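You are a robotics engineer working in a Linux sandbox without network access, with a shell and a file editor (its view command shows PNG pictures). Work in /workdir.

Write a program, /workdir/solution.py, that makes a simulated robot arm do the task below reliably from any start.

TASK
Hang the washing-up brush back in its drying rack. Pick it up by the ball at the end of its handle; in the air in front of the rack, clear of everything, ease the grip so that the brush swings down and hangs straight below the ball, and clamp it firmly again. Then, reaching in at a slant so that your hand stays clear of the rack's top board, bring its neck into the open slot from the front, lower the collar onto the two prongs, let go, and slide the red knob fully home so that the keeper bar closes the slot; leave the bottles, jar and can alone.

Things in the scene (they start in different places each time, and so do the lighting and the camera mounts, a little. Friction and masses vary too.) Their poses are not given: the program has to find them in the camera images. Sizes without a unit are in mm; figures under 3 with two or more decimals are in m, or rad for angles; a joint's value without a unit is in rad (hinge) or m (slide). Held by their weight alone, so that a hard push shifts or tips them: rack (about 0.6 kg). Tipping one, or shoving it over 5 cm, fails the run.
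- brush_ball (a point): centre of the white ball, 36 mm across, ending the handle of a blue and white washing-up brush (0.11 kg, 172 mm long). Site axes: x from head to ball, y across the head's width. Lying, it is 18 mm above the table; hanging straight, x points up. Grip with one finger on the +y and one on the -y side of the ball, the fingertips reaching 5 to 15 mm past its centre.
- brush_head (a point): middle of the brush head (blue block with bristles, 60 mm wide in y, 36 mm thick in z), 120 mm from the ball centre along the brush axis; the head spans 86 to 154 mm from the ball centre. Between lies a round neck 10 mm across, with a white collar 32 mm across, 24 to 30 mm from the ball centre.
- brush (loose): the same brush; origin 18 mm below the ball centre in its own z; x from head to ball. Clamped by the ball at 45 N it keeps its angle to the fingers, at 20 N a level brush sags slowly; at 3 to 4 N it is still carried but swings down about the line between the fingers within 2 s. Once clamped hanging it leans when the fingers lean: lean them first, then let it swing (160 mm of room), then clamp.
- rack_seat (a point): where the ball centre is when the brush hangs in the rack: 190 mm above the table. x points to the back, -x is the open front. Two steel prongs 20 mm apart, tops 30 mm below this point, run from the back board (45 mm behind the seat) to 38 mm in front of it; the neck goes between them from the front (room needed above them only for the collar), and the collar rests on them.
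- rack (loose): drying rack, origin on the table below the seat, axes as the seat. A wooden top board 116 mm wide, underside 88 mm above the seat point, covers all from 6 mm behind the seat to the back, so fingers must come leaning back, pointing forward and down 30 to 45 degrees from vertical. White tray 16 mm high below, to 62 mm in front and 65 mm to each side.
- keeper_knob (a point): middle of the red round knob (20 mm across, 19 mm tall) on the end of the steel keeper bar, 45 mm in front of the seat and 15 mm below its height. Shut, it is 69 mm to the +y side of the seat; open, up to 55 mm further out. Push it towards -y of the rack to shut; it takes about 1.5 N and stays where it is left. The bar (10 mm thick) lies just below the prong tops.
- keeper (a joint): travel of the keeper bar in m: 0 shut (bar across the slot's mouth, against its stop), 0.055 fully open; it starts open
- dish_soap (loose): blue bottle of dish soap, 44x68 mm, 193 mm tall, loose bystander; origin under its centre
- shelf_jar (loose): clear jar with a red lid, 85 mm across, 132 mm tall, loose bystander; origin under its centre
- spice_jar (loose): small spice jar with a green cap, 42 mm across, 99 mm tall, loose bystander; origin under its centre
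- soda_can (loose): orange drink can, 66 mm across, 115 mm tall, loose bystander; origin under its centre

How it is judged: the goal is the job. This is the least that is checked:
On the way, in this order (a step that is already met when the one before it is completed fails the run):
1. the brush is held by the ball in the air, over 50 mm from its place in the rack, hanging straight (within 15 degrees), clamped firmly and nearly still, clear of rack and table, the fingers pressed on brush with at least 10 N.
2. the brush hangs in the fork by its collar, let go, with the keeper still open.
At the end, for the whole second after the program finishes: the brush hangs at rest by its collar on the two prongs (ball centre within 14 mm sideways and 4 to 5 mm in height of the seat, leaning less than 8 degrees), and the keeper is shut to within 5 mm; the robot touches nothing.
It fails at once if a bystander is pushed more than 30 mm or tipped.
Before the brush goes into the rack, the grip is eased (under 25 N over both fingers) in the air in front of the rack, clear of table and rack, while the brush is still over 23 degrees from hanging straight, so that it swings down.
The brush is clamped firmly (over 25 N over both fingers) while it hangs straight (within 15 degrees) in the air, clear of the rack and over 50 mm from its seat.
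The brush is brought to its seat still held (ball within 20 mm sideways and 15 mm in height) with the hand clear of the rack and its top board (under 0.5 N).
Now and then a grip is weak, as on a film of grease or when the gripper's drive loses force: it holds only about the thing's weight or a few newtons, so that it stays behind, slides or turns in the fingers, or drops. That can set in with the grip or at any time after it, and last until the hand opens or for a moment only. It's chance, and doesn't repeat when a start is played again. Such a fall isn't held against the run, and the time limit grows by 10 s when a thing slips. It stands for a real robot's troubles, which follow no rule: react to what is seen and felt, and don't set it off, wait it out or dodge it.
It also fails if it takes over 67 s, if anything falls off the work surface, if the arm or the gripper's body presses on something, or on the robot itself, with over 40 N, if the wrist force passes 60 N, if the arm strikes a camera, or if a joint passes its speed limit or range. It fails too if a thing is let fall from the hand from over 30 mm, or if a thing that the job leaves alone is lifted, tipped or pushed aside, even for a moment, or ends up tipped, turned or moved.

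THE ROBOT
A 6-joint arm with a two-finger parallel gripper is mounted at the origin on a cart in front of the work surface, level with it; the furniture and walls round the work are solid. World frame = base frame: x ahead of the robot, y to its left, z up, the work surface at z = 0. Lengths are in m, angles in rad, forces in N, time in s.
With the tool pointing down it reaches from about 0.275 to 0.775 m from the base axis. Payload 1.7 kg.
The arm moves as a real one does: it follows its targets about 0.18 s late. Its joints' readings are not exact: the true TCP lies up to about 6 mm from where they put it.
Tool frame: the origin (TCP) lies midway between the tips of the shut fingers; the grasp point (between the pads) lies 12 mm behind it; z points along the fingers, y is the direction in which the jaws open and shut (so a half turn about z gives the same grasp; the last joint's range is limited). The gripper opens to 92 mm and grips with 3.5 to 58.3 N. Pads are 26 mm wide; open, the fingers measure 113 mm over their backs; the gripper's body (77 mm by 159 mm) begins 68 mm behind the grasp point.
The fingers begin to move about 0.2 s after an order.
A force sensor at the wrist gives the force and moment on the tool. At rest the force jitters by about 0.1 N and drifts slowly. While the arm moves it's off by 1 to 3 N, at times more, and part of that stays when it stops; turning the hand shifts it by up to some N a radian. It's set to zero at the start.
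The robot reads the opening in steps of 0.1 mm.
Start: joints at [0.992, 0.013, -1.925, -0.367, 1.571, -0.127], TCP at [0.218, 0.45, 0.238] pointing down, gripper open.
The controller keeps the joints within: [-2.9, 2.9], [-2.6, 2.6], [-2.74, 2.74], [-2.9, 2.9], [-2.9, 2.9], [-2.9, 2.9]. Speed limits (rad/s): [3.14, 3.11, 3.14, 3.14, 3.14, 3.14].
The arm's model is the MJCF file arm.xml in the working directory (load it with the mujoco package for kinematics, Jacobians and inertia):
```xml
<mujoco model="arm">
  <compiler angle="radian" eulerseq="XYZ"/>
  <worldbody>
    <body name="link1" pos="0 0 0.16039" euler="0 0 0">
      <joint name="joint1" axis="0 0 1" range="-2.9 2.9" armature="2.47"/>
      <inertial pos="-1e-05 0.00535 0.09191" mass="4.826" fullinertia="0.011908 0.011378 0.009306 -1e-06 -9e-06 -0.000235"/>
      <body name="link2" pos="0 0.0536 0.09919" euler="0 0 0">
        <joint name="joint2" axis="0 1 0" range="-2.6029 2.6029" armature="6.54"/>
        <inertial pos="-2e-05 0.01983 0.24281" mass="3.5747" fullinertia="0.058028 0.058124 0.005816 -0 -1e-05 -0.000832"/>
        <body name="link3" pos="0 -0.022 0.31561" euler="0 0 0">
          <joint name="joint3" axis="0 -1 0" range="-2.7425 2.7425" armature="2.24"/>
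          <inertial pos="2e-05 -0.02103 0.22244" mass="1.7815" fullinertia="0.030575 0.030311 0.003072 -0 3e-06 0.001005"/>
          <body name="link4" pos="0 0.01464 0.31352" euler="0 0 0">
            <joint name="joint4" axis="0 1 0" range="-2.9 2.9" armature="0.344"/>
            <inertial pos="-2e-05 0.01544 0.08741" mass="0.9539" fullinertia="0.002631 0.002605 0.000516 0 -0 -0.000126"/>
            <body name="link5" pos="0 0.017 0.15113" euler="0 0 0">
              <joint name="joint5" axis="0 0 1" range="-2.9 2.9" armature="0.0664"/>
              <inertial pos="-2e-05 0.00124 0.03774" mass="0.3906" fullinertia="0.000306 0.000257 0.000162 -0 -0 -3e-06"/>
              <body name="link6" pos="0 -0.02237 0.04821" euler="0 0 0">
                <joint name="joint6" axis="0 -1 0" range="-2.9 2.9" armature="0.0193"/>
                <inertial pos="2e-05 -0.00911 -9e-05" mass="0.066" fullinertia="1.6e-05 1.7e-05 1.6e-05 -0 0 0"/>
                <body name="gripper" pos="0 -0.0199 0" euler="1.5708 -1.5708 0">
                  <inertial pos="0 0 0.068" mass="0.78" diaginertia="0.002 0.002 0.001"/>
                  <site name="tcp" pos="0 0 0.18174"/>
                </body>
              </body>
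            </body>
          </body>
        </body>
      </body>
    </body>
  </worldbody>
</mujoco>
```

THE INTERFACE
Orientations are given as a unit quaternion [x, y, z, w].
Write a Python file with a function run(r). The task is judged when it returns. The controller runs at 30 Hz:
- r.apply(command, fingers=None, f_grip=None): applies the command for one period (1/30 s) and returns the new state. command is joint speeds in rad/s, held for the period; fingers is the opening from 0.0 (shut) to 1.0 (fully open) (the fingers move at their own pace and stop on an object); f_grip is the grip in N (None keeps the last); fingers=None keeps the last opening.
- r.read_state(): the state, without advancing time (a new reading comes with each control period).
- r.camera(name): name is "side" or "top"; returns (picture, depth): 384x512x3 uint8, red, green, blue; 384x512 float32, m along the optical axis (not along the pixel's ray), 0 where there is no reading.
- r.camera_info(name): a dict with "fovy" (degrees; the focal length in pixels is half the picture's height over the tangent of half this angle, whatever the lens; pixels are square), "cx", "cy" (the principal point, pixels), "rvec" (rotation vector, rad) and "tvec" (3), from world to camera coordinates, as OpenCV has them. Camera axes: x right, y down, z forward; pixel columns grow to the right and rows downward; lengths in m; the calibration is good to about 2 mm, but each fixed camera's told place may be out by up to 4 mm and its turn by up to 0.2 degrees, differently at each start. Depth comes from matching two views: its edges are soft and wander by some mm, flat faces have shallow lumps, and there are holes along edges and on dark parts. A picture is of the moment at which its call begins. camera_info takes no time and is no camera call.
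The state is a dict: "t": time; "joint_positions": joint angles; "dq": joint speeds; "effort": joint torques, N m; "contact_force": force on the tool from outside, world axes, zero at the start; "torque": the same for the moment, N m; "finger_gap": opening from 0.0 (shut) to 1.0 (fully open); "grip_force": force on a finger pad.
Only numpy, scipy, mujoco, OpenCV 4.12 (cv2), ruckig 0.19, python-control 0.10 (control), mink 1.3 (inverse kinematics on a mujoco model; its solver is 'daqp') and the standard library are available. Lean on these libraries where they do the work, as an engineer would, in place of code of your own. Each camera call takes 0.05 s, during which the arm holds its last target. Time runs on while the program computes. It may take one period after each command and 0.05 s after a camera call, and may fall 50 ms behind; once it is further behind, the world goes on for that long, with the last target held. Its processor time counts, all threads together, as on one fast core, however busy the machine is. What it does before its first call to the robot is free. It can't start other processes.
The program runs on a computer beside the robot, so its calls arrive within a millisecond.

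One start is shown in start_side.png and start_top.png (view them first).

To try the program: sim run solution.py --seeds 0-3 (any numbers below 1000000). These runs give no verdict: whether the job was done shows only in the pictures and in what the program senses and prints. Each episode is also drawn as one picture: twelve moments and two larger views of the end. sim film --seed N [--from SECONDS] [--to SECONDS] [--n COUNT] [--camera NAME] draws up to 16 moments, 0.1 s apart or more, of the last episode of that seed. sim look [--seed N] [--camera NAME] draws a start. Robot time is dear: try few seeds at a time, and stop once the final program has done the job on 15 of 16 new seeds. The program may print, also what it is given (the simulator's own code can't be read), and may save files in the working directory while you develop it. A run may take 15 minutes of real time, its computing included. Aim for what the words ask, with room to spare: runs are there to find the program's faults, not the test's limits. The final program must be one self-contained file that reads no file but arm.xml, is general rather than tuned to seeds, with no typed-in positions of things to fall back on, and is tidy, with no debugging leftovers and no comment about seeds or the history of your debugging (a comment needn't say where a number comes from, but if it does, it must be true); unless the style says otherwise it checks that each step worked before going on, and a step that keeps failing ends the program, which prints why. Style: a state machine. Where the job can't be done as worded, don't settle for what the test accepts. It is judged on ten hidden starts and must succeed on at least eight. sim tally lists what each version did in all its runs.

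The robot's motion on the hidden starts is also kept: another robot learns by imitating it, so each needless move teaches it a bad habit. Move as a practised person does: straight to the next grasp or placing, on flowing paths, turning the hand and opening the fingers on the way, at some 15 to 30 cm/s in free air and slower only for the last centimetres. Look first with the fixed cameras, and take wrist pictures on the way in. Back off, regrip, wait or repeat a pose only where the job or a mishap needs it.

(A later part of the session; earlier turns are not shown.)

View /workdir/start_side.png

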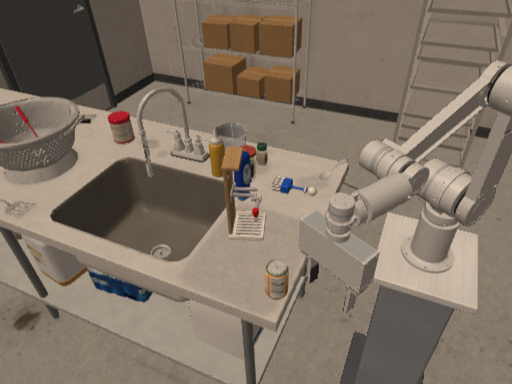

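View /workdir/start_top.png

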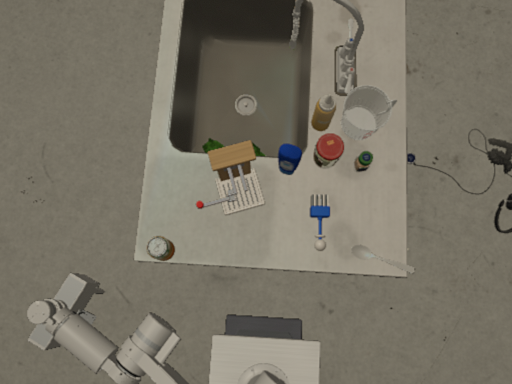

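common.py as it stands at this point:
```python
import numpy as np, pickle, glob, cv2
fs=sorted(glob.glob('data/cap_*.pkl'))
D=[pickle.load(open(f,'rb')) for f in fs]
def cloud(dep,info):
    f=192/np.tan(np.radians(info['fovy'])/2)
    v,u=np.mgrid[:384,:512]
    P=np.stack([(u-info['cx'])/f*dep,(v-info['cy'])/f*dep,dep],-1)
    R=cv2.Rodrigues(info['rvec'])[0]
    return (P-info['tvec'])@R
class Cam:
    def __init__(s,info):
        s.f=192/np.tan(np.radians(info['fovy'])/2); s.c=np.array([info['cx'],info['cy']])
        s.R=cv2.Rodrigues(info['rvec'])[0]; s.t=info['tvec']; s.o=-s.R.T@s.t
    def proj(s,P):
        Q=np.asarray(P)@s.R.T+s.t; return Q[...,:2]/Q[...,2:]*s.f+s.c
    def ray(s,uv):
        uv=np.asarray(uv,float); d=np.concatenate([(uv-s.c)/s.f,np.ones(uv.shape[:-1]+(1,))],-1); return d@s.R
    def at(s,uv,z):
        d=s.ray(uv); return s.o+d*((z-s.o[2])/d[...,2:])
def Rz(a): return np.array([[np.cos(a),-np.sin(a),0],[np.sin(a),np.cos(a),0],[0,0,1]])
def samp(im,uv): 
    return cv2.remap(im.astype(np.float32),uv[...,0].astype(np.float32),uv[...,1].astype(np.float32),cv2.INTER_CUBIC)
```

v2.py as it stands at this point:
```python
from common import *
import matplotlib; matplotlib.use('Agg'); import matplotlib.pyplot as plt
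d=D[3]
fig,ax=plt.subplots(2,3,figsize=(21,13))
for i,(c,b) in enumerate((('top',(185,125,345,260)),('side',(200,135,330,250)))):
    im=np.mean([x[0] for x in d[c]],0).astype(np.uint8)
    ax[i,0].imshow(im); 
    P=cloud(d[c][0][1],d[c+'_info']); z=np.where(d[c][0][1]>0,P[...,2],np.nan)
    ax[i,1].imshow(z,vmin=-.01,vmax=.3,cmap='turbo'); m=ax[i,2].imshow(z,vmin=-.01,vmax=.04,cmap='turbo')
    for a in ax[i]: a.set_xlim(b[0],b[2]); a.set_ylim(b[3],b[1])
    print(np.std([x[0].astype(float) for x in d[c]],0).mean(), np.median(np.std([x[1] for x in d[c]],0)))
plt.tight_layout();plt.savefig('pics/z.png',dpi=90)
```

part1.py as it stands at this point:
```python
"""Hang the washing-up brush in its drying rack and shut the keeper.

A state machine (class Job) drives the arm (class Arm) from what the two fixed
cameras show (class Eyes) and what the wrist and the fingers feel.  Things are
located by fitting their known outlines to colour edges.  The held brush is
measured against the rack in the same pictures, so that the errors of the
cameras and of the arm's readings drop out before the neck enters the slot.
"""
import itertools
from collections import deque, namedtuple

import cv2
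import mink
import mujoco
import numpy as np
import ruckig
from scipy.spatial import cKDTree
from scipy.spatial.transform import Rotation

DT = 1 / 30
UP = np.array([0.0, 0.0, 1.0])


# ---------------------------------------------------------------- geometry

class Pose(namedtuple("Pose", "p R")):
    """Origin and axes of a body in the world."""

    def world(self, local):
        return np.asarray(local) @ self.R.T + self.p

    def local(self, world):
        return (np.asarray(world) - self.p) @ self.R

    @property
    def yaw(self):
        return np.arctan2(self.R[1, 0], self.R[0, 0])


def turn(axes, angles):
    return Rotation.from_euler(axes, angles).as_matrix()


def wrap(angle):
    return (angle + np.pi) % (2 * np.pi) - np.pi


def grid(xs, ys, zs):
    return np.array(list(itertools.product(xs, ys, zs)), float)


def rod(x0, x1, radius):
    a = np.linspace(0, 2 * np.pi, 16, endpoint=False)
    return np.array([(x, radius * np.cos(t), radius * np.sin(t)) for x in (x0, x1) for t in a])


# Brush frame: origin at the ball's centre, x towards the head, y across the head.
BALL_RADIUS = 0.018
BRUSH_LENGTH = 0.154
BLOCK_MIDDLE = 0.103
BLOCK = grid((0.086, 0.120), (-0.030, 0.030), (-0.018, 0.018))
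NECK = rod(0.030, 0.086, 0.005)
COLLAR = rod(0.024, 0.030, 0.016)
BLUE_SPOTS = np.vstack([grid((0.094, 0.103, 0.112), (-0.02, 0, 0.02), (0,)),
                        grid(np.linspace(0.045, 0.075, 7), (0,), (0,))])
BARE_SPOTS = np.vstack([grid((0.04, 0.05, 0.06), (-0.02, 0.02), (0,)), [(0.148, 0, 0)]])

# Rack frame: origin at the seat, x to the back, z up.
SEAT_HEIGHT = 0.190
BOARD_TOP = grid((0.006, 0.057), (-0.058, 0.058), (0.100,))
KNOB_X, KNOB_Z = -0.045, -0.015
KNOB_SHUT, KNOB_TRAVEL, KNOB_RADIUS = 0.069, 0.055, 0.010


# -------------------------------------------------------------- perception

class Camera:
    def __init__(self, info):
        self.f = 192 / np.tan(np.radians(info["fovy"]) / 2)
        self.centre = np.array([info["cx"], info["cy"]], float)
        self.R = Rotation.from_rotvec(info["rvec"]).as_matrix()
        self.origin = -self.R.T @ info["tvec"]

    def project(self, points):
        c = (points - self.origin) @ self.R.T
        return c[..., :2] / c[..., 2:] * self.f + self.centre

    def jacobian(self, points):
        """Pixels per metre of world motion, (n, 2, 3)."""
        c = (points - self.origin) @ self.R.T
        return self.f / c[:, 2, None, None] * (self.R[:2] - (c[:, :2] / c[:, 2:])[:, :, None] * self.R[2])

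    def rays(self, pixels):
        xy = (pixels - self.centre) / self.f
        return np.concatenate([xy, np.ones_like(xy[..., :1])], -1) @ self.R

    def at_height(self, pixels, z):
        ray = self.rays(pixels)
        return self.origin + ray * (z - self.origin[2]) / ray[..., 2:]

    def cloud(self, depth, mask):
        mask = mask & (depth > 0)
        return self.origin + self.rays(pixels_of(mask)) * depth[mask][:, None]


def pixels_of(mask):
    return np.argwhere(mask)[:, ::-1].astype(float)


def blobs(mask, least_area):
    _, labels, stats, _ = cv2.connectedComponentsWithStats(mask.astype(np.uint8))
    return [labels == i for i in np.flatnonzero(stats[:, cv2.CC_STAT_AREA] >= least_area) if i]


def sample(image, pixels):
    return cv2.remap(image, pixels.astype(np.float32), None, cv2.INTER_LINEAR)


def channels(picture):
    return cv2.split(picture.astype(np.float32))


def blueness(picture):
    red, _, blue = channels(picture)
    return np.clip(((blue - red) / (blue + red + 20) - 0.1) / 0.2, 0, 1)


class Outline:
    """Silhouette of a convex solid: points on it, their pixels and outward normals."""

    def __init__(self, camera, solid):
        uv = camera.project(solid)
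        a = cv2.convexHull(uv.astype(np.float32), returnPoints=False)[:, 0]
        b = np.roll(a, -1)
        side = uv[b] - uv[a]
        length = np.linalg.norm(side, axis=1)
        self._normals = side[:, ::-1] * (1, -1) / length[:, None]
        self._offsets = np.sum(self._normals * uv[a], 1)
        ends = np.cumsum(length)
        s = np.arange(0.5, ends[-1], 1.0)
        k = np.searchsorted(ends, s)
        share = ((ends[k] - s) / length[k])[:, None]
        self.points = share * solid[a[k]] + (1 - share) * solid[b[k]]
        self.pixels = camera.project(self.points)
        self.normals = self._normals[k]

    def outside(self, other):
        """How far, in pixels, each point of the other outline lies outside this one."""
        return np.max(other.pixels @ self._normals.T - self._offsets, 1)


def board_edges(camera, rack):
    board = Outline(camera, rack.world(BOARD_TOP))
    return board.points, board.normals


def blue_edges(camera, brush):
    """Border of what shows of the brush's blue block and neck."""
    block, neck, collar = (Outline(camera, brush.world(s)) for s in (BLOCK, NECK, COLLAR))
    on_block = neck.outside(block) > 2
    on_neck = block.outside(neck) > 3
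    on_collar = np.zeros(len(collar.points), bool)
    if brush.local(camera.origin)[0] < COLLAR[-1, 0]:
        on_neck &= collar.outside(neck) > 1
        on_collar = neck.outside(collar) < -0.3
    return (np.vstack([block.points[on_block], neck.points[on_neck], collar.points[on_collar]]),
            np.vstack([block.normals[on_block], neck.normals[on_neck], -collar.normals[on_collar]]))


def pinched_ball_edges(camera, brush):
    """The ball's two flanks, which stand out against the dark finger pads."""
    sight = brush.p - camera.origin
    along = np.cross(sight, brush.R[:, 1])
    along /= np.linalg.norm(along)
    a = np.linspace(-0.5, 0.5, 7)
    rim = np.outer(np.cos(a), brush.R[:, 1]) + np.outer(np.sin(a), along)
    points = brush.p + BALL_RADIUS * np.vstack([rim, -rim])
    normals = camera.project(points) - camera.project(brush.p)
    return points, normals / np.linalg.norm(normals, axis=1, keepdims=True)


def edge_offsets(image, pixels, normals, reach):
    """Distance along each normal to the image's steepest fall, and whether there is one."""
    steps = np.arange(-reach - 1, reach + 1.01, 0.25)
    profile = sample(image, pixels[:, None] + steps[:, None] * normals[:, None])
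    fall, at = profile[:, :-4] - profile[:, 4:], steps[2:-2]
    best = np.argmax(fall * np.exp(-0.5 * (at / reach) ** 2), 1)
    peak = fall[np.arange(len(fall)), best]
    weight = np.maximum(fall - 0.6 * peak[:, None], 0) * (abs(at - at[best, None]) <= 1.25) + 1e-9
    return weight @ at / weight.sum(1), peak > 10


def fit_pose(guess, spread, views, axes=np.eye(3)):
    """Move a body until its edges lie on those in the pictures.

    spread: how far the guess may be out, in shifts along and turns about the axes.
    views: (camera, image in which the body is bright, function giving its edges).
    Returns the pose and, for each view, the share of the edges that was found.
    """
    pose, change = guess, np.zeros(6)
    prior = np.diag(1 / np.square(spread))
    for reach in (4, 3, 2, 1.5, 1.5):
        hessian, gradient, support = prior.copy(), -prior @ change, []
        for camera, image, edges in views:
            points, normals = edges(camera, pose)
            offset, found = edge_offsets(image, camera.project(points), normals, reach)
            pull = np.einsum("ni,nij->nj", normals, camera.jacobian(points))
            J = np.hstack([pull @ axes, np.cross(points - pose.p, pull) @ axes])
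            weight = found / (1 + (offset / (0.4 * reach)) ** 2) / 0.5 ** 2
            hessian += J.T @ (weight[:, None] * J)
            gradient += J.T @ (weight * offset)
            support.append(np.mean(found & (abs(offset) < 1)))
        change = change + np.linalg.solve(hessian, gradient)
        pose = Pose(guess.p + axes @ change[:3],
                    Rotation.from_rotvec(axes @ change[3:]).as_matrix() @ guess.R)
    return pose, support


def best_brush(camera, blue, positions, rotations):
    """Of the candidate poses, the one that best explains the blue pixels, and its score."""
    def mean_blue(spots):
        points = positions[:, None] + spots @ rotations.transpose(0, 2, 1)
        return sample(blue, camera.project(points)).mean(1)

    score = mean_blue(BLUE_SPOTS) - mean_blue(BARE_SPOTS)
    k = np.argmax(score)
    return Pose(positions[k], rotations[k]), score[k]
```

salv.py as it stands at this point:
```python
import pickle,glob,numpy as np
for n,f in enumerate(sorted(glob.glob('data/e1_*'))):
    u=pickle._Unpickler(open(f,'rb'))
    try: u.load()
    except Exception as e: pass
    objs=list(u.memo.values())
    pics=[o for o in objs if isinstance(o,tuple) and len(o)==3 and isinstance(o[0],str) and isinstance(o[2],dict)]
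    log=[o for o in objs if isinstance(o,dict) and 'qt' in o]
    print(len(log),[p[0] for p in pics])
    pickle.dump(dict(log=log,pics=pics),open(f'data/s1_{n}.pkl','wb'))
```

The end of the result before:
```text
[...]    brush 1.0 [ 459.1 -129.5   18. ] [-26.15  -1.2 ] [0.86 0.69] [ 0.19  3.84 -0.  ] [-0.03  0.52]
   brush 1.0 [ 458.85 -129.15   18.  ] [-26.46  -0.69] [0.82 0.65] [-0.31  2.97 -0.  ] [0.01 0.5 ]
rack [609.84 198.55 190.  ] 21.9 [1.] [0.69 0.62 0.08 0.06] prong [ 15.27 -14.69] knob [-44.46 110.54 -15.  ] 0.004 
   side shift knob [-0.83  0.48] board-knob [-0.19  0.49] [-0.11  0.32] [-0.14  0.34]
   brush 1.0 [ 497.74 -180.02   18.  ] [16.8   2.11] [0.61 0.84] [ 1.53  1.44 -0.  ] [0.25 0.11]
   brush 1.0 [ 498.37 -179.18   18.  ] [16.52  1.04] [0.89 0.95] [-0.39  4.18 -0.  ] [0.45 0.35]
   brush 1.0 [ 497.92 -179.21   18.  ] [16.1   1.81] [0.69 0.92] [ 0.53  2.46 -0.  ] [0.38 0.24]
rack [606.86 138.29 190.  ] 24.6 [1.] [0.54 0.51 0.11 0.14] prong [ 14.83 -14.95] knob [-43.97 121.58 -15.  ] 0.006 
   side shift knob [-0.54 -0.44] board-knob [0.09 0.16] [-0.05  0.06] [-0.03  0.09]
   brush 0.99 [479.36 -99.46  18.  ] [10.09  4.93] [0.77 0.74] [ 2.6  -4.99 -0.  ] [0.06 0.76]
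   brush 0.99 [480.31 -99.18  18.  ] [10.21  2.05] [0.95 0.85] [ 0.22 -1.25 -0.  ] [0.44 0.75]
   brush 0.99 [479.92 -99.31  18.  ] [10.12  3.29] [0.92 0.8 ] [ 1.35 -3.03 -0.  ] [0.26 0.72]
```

```bash
cd /workdir; cat > ov.py <<'E'
from part1 import *
def overlay(cam,im,F,pose,edges,half=26,z=9,centre=None,label=''):
    pts,n=edges(cam,pose); uv=cam.project(pts); c=np.round(uv.mean(0) if centre is None else centre).astype(int)-half
    off,f=edge_offsets(F,uv,n,1.5)
    M=np.array([[z,0,(-c[0]+.5)*z-.5],[0,z,(-c[1]+.5)*z-.5]],float)
    o=cv2.warpAffine(np.ascontiguousarray(im[...,::-1]),M,(2*half*z,)*2,flags=cv2.INTER_NEAREST)
    for p,q,ok in zip(uv,uv+n*off[:,None],f):
        cv2.circle(o,tuple(np.round(M@[*p,1]).astype(int).tolist()),1,(0,255,255),-1)
        if ok: cv2.circle(o,tuple(np.round(M@[*q,1]).astype(int).tolist()),1,(0,0,255),-1)
    cv2.putText(o,label,(3,15),0,.5,(0,255,0),1)
    return o
def sheet(ims,n,name='pics/z.png'):
    ims=ims+[ims[0]*0]*(-len(ims)%n); cv2.imwrite(name,np.vstack([np.hstack(ims[i:i+n]) for i in range(0,len(ims),n)]))
E
cat >> t1.py <<'E'
    from ov import *
    br,s=fit_pose(best[0],[.01,.01,FIX,FIX,FIX,.1],[(top,-r,blue_edges)]); b2,s2=fit_pose(br,[.01,.01,FIX,FIX,FIX,.1],[(side,-sr,blue_edges)])
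    globals().setdefault('ims',[]).extend([overlay(top,im,-r,br,blue_edges,22,11),overlay(side,sim,-sr,b2,blue_edges,22,11)])
sheet(ims[:12],4)
E
python t1.py >/dev/null
```

View /workdir/pics/z.png

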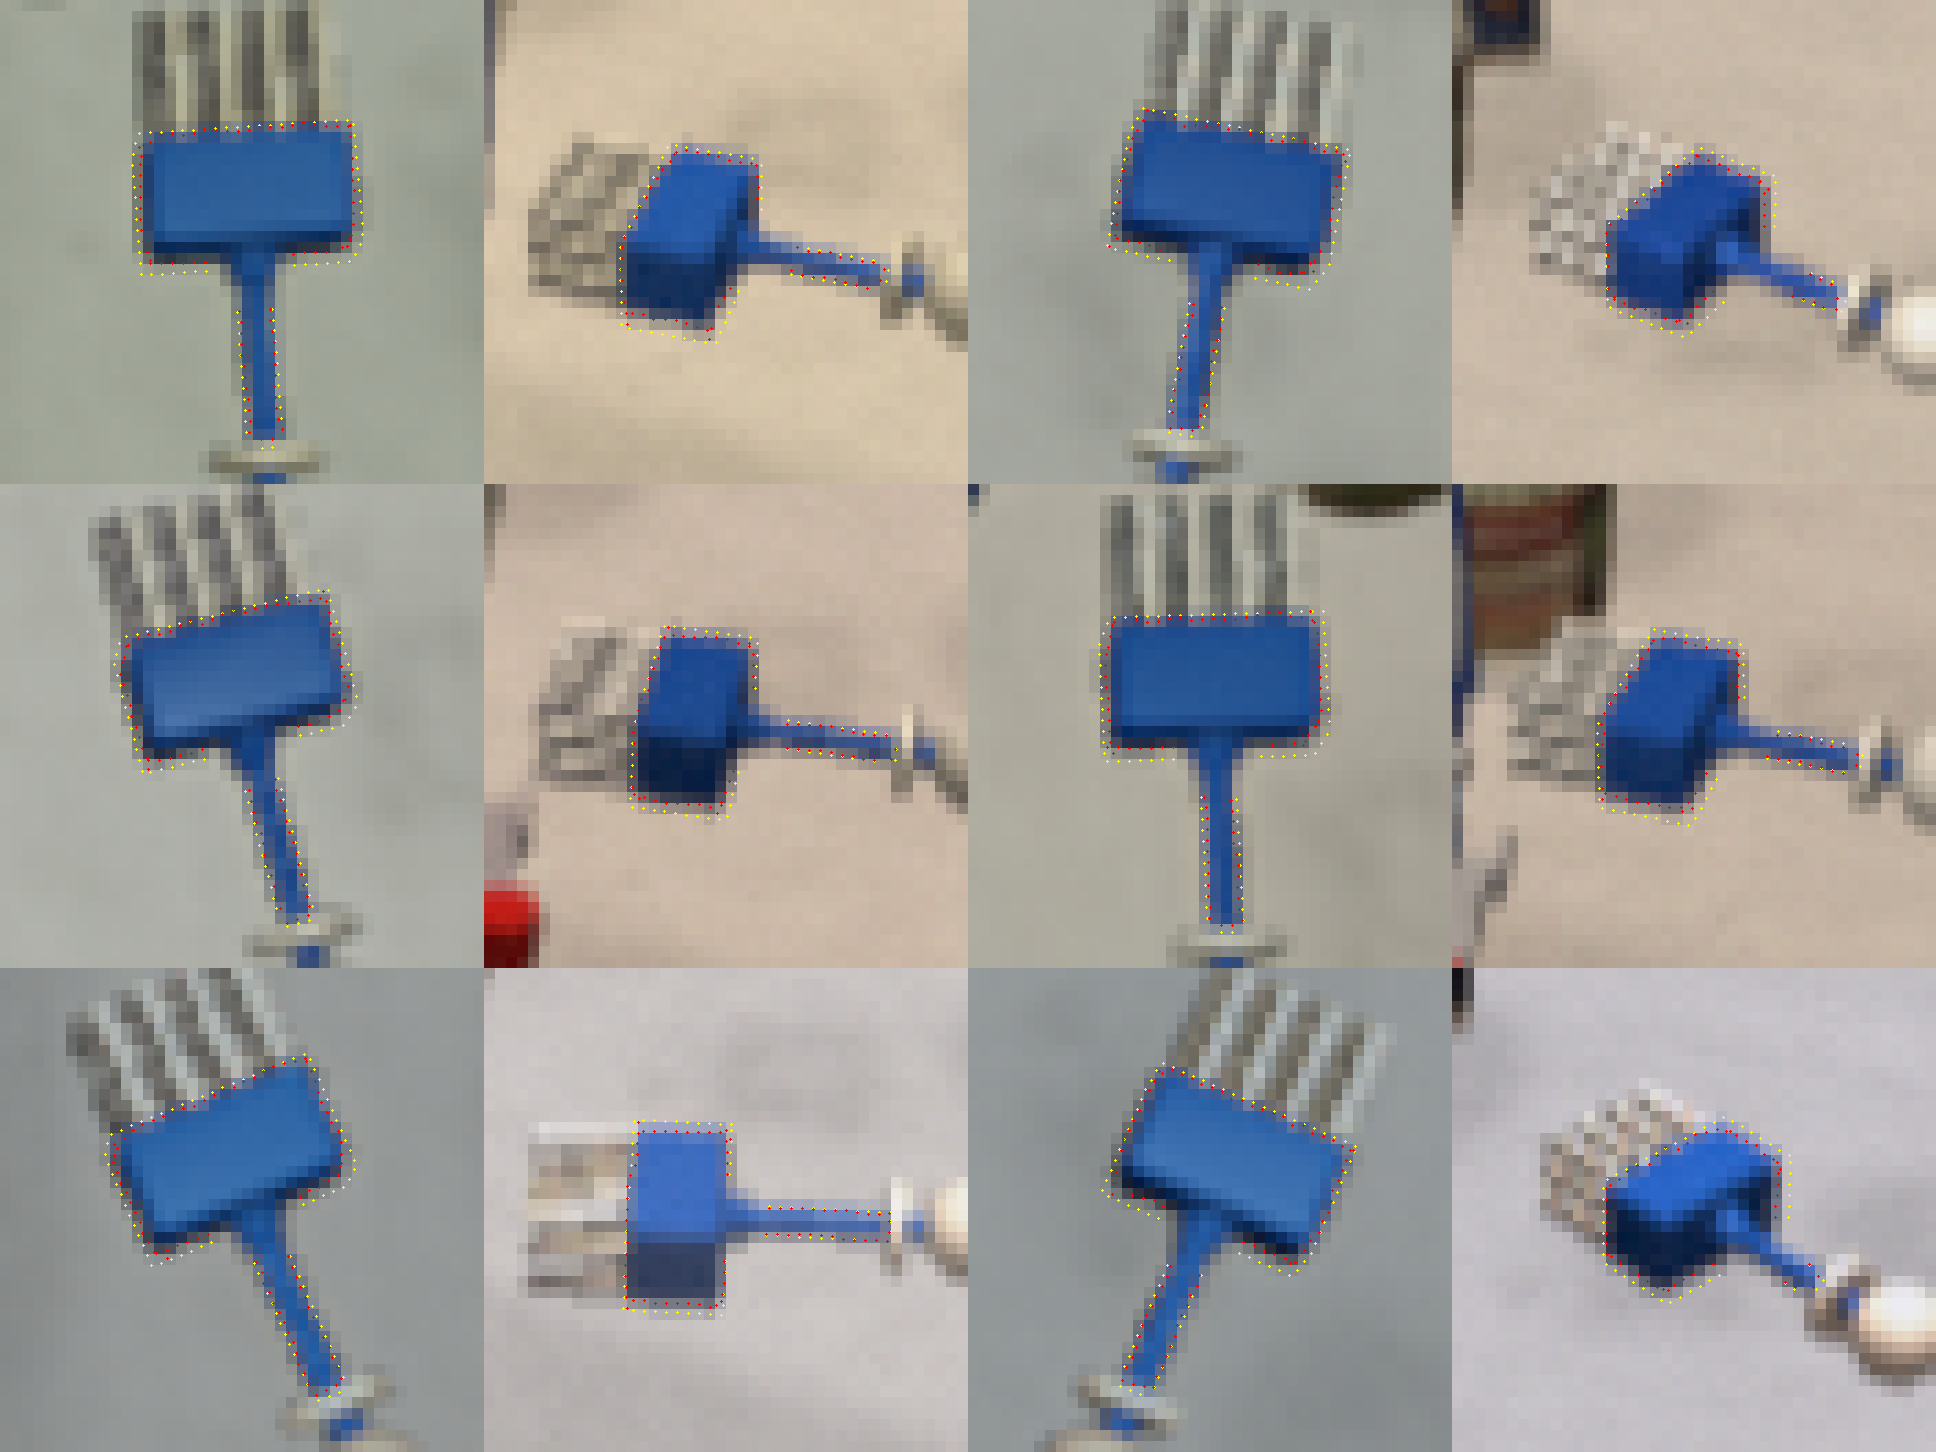

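```bash
cd /workdir; cat > t2.py <<'E'
from common import D
import part1
from part1 import *
from scipy.optimize import minimize
np.set_printoptions(precision=2,suppress=True,linewidth=200)
FIX=1e-6; S=[]
for d in D:
    top,side=Camera(d['top_info']),Camera(d['side_info'])
    im,dep=d['top'][0]; sim=d['side'][0][0]
    bl=blueness(im); core=cv2.erode((bl>.5).astype(np.uint8),np.ones((6,6)))>0; best=None
    for m in blobs(core,3):
        if np.median(top.cloud(dep,m)[:,2])>.08: continue
        h=top.at_height(pixels_of(m).mean(0),.018); Rs=turn('z',np.radians(np.arange(0,360,3))[:,None])
        c=best_brush(top,bl,h-Rs[:,:,0]*BLOCK_MIDDLE,Rs)
        if best is None or c[1]>best[1]: best=c
    S.append((top,side,im,sim,best[0]))
def ev(x,k,show=False):
    x=np.array(x)/1e3;c=x[4]
    part1.BLOCK=np.vstack([grid((x[0]+c*(i!=0),x[1]-c*(i!=0)),np.array([-1,1])*(x[2]-c*(i!=1)),np.array([-1,1])*(x[3]-c*(i!=2))) for i in range(3)])
    E=[]
    for top,side,im,sim,g in S:
        ps=[]
        for cam,I in ((top,im),(side,sim)):
            r,_,b=channels(I);F=k*b-r
            g,_=fit_pose(g,[.01,.01,FIX,FIX,FIX,.1],[(cam,F,blue_edges)]); ps.append(g)
            p,n=blue_edges(cam,g);o,f=edge_offsets(F,cam.project(p),n,1.5);E.append(np.mean(np.minimum(o**2,1)))
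        if show: print(ps[0].p*1e3,np.degrees([ps[0].yaw,ps[1].yaw-ps[0].yaw]),(ps[1].p-ps[0].p)*1e3)
    return np.mean(E)
for k in (0,.5):
    x0=np.array([87,120,29,17,1.5])
    o=minimize(ev,x0,args=(k,),method='Nelder-Mead',options=dict(maxfev=150,initial_simplex=np.vstack([x0,x0+np.eye(5)*1.5])));print(k,o.x,o.fun**.5);ev(o.x,k,True)
E
python t2.py
```

```text
0 [ 87.34 118.87  29.01  17.07   3.07] 0.18428384807178136
[460.89 -75.66  18.  ] [ 2.76 -0.6 ] [ 2.29 -6.63  0.  ]
[ 492.02 -156.42   18.  ] [-13.13   0.05] [ 0.57 10.97 -0.  ]
[ 464.85 -125.64   18.  ] [13.04 -0.33] [ 0.76 -2.08  0.  ]
[ 505.6  -106.96   18.  ] [2.08 0.19] [-7.79 10.67 -0.  ]
[456.26 -80.08  18.  ] [21.05 -0.1 ] [ 4.29 -3.19  0.  ]
[ 460.27 -130.19   18.  ] [-26.14  -0.89] [1.01 3.31 0.  ]
[ 499.17 -179.25   18.  ] [16.8  -0.45] [-1.09  5.81 -0.  ]
[480.9  -98.97  18.  ] [10.19 -0.92] [-0.23  1.43 -0.  ]
0.5 [ 87.41 118.24  28.49  17.02   2.95] 0.21490264341238555
[461.47 -75.68  18.  ] [2.63 0.12] [ 2.18 -7.7   0.  ]
[ 492.52 -156.2    18.  ] [-13.33   0.34] [ 0.33 10.36 -0.  ]
[ 465.19 -125.63   18.  ] [12.94  0.13] [ 1.1  -2.84  0.  ]
[ 506.11 -106.62   18.  ] [1.8  0.98] [-7.82  9.43 -0.  ]
[456.62 -79.74  18.  ] [20.75  0.74] [ 4.81 -4.62  0.  ]
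[ 460.73 -130.46   18.  ] [-26.27  -0.27] [0.7  2.08 0.  ]
[ 499.65 -179.02   18.  ] [16.42  0.67] [-0.65  3.97  0.  ]
[481.21 -99.06  18.  ] [10.1  -0.03] [ 0.38 -0.06 -0.  ]
```

```bash
cd /workdir; python - <<'E'
s=open('part1.py').read()
s=s.replace('''def rod(''','''def bevelled_box(centre, half, bevel):
    corners = grid((-1, 1), (-1, 1), (-1, 1))
    return np.vstack([corners * (half - bevel * (1 - axis)) for axis in np.eye(3)]) + centre


def rod(''')
s=s.replace("BLOCK = grid((0.086, 0.120), (-0.030, 0.030), (-0.018, 0.018))","BLOCK = bevelled_box((BLOCK_MIDDLE, 0, 0), (0.016, 0.029, 0.017), 0.003)")
s=s.replace("grid((0.006, 0.057)","grid((0.005, 0.058)")
open('part1.py','w').write(s)
E
cat > t3.py <<'E'
from common import D
from ov import *
import pickle, kin
np.set_printoptions(precision=1,suppress=True,linewidth=200)
FIX=1e-6; ims=[]
for n,d in ((0,D[3]),(1,D[0])):
    L=pickle.load(open(f'data/s1_{n}.pkl','rb'))
    top,side=Camera(d['top_info']),Camera(d['side_info'])
    im,dep=L['pics'][0][2]['top']; sim=L['pics'][0][2]['side'][0]
    r,g,b=channels(im); sr,sg,sb=channels(sim)
    g0=Pose(np.array([[.616,.1297,.19],[.604,.208,.19]][n]),turn('z',np.radians([18,34.3][n])))
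    rack,sup=fit_pose(g0,[.01,.01,FIX,FIX,FIX,.1],[(top,r-b,board_edges)])
    r2,s2=fit_pose(rack,[.01,.01,FIX,FIX,FIX,FIX],[(side,sr-.5*sb,board_edges)],side.R.T); side.centre+=side.project(r2.p+[0,0,.1])-side.project(rack.p+[0,0,.1])
    for tag,st,p in L['pics']:
        if tag in('start','above','down','closed','lifted'): continue
        P,R=kin.fk(st['joint_positions']); nom=P-.010*R[:,2]
        im,sim=p['top'][0],p['side'][0]; r,g,b=channels(im); sr,sg,sb=channels(sim)
        Rs=rack.R@turn('y',np.radians(np.arange(-180,180,6))[:,None]); offs=grid(np.arange(-2,3)*.006,[0],np.arange(-2,3)*.006)@rack.R.T
        g1,sc=best_brush(side,blueness(sim),np.tile(nom+offs,(len(Rs),1)),np.repeat(Rs,len(offs),0))
        out=[]
        for views in ([(side,.25*sb-sr,blue_edges),(top,r+g,pinched_ball_edges)],[(side,.25*sb-sr,blue_edges),(top,.25*b-r,blue_edges)])[:1+(tag=='pre')]:
            br,s=fit_pose(g1,[.008,.008,.008,.06,.1,.06],views,rack.R)
            ax=rack.R.T@br.R[:,0]
            print(n,tag,'%.2f'%sc,np.round(s,2).tolist(),'off',rack.R.T@(br.p-nom)*1e3,'ball',rack.local(br.p)*1e3,'swing %.1f side %.1f'%(np.degrees(np.arctan2(ax[0],-ax[2])),np.degrees(np.arcsin(ax[1]))))
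            if tag in('pre','clamped','front') and len(ims)<16: ims+=[overlay(v[0],i,v[1],br,v[2],22,11,label=tag) for v,i in zip(views,(sim,im))]
sheet(ims,4)
E
python t3.py
```

View /workdir/pics/z.png

```text
(array([0.21835086, 0.44984462, 0.23855689]), array([[ 4.36585627e-01,  8.99662664e-01, -2.85216545e-04],
       [ 8.99662692e-01, -4.36585659e-01, -5.74829371e-05],
       [-1.76236706e-04, -2.31502461e-04, -9.99999958e-01]]))
1.0
0 pre 1.00 [0.94, 0.93] off [-2.4  2.2 -3.4] ball [-171.4    2.2  107.1] swing 118.6 side -7.3
0 pre 1.00 [0.88, 0.85] off [-0.2  2.8 -2.1] ball [-169.2    2.9  108.4] swing 122.0 side -1.7
0 swing 1.00 [1.0, 0.93] off [ 0.4  2.4 -4.1] ball [-168.7    2.6  106.3] swing -63.9 side 0.7
0 swing 0.99 [1.0, 0.93] off [-0.2  2.4 -4.9] ball [-169.3    2.7  105.5] swing -74.2 side -0.6
0 swing 0.99 [1.0, 0.93] off [-2.1  2.4 -7.2] ball [-171.3    2.7  103.2] swing 46.3 side 0.8
0 swing 0.99 [1.0, 0.93] off [-1.4  2.4 -7.3] ball [-170.6    2.6  103.1] swing 57.1 side 1.4
0 swing 0.99 [1.0, 0.93] off [-1.4  2.3 -8.3] ball [-170.6    2.5  102. ] swing -41.8 side 0.5
0 swing 0.99 [1.0, 0.93] off [-0.6  2.5 -8.9] ball [-169.7    2.7  101.5] swing -35.2 side 0.5
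0 swing 0.96 [1.0, 0.93] off [-2.   2.4 -9.4] ball [-171.2    2.7  101. ] swing 39.9 side 1.1
0 swing 0.65 [1.0, 0.93] off [-3.3  2.3 -9.5] ball [-172.4    2.7  100.9] swing 13.8 side 1.7
0 swing 0.94 [1.0, 0.86] off [ -1.1   2.4 -10.4] ball [-170.3    2.8  100. ] swing -31.9 side 1.0
0 swing 0.55 [1.0, 1.0] off [ 0.9  2.5 -8.1] ball [-168.2    2.9  102.3] swing 1.3 side 2.6
0 swing 0.67 [1.0, 0.93] off [ -3.7   2.4 -10. ] ball [-172.9    2.9  100.4] swing 16.6 side 2.1
0 swing 0.70 [1.0, 1.0] off [ -0.    2.4 -10.8] ball [-169.2    2.9   99.6] swing -9.3 side 1.2
0 hang 0.63 [1.0, 1.0] off [ 0.2  2.4 -9.7] ball [-168.9    2.9  100.7] swing -0.1 side 2.0
0 clamped 0.70 [0.98, 1.0] off [  0.6   2.2 -10.6] ball [-168.6    2.6   99.8] swing -1.9 side 1.7
0 front 0.71 [0.45, 0.93] off [  7.4   2.9 -11.9] ball [-76.6   2.9   0.9] swing 143.6 side -1.6
0 in 0.64 [0.59, 0.86] off [ 14.4   2.6 -11.5] ball [15.4  2.5  1.2] swing -10.0 side 1.5
0 seated 0.66 [0.78, 0.93] off [ 11.7   2.5 -18.4] ball [13.5  2.3 -5.8] swing -7.8 side -3.0
0 open 0.64 [0.77, 0.57] off [  7.3   0.8 -15.6] ball [ 8.4  0.7 -5.3] swing -4.5 side -2.1
1 pre 0.94 [0.64, 0.79] off [-10.6   7.  -11.4] ball [-180.2    4.6   99.2] swing 120.7 side -19.3
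1 pre 0.94 [0.52, 0.77] off [-7.9  9.  -6.6] ball [-177.4    6.5  104. ] swing 125.7 side -3.7
1 swing 0.98 [1.0, 0.93] off [ 1.9  7.  -4.5] ball [-167.5    4.6  106.1] swing -63.9 side -0.5
1 swing 0.98 [0.9, 1.0] off [ 0.8  7.1 -3.4] ball [-168.3    4.5  107.6] swing -80.7 side -0.2
1 swing 0.98 [0.97, 1.0] off [ 0.1  7.2 -7.4] ball [-169.1    4.6  103.5] swing 41.4 side 1.3
1 swing 0.99 [0.89, 0.86] off [-0.   6.7 -8.1] ball [-169.1    4.1  102.7] swing 65.8 side -1.0
1 swing 0.74 [1.0, 0.93] off [ 1.8  7.1 -8.7] ball [-167.4    4.5  102. ] swing -38.4 side 1.7
1 swing 0.95 [1.0, 0.93] off [ 1.   7.2 -9.7] ball [-168.1    4.5  101. ] swing -50.8 side 1.2
1 swing 0.94 [0.96, 1.0] off [ -1.8   7.2 -12.3] ball [-170.9    4.5   98.4] swing 39.9 side 1.4
1 swing 0.97 [1.0, 0.93] off [ -1.9   7.  -11.7] ball [-171.     4.4   99. ] swing 31.0 side 2.2
1 swing 0.69 [0.44, 0.5] off [11.8  8.4 25.6] ball [-157.3    5.8  136.3] swing 90.7 side 7.0
1 swing 0.69 [0.43, 0.43] off [13.   8.5 25.5] ball [-156.1    5.9  136.3] swing 87.1 side 2.4
1 swing 0.92 [1.0, 1.0] off [ -2.2   6.8 -14.4] ball [-171.3    4.2   96.3] swing 33.8 side 2.1
1 swing 0.69 [0.43, 0.43] off [12.9  8.5 27.2] ball [-156.2    5.9  137.9] swing 89.5 side 6.6
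1 hang 0.69 [0.37, 0.5] off [13.4  8.3 25.9] ball [-155.7    5.7  136.6] swing 86.7 side 2.6
1 clamped 0.69 [0.42, 0.43] off [13.4  8.5 25.8] ball [-155.7    5.9  136.6] swing 86.8 side 2.2
1 front 0.62 [0.58, 0.71] off [-2.9  7.6 -0.1] ball [-87.1   6.   12.6] swing 176.1 side -7.7
1 in 0.44 [0.78, 0.71] off [  1.1   8.2 -10.3] ball [1.8 7.6 2.2] swing -3.1 side 3.7
1 seated 0.46 [0.27, 0.79] off [  3.4   8.7 -11. ] ball [  5.2   8.1 -14.6] swing -4.4 side 1.0
1 open 0.44 [0.26, 0.71] off [  3.2   0.7 -16.7] ball [  4.2   0.4 -23.3] swing -13.6 side 2.2
```

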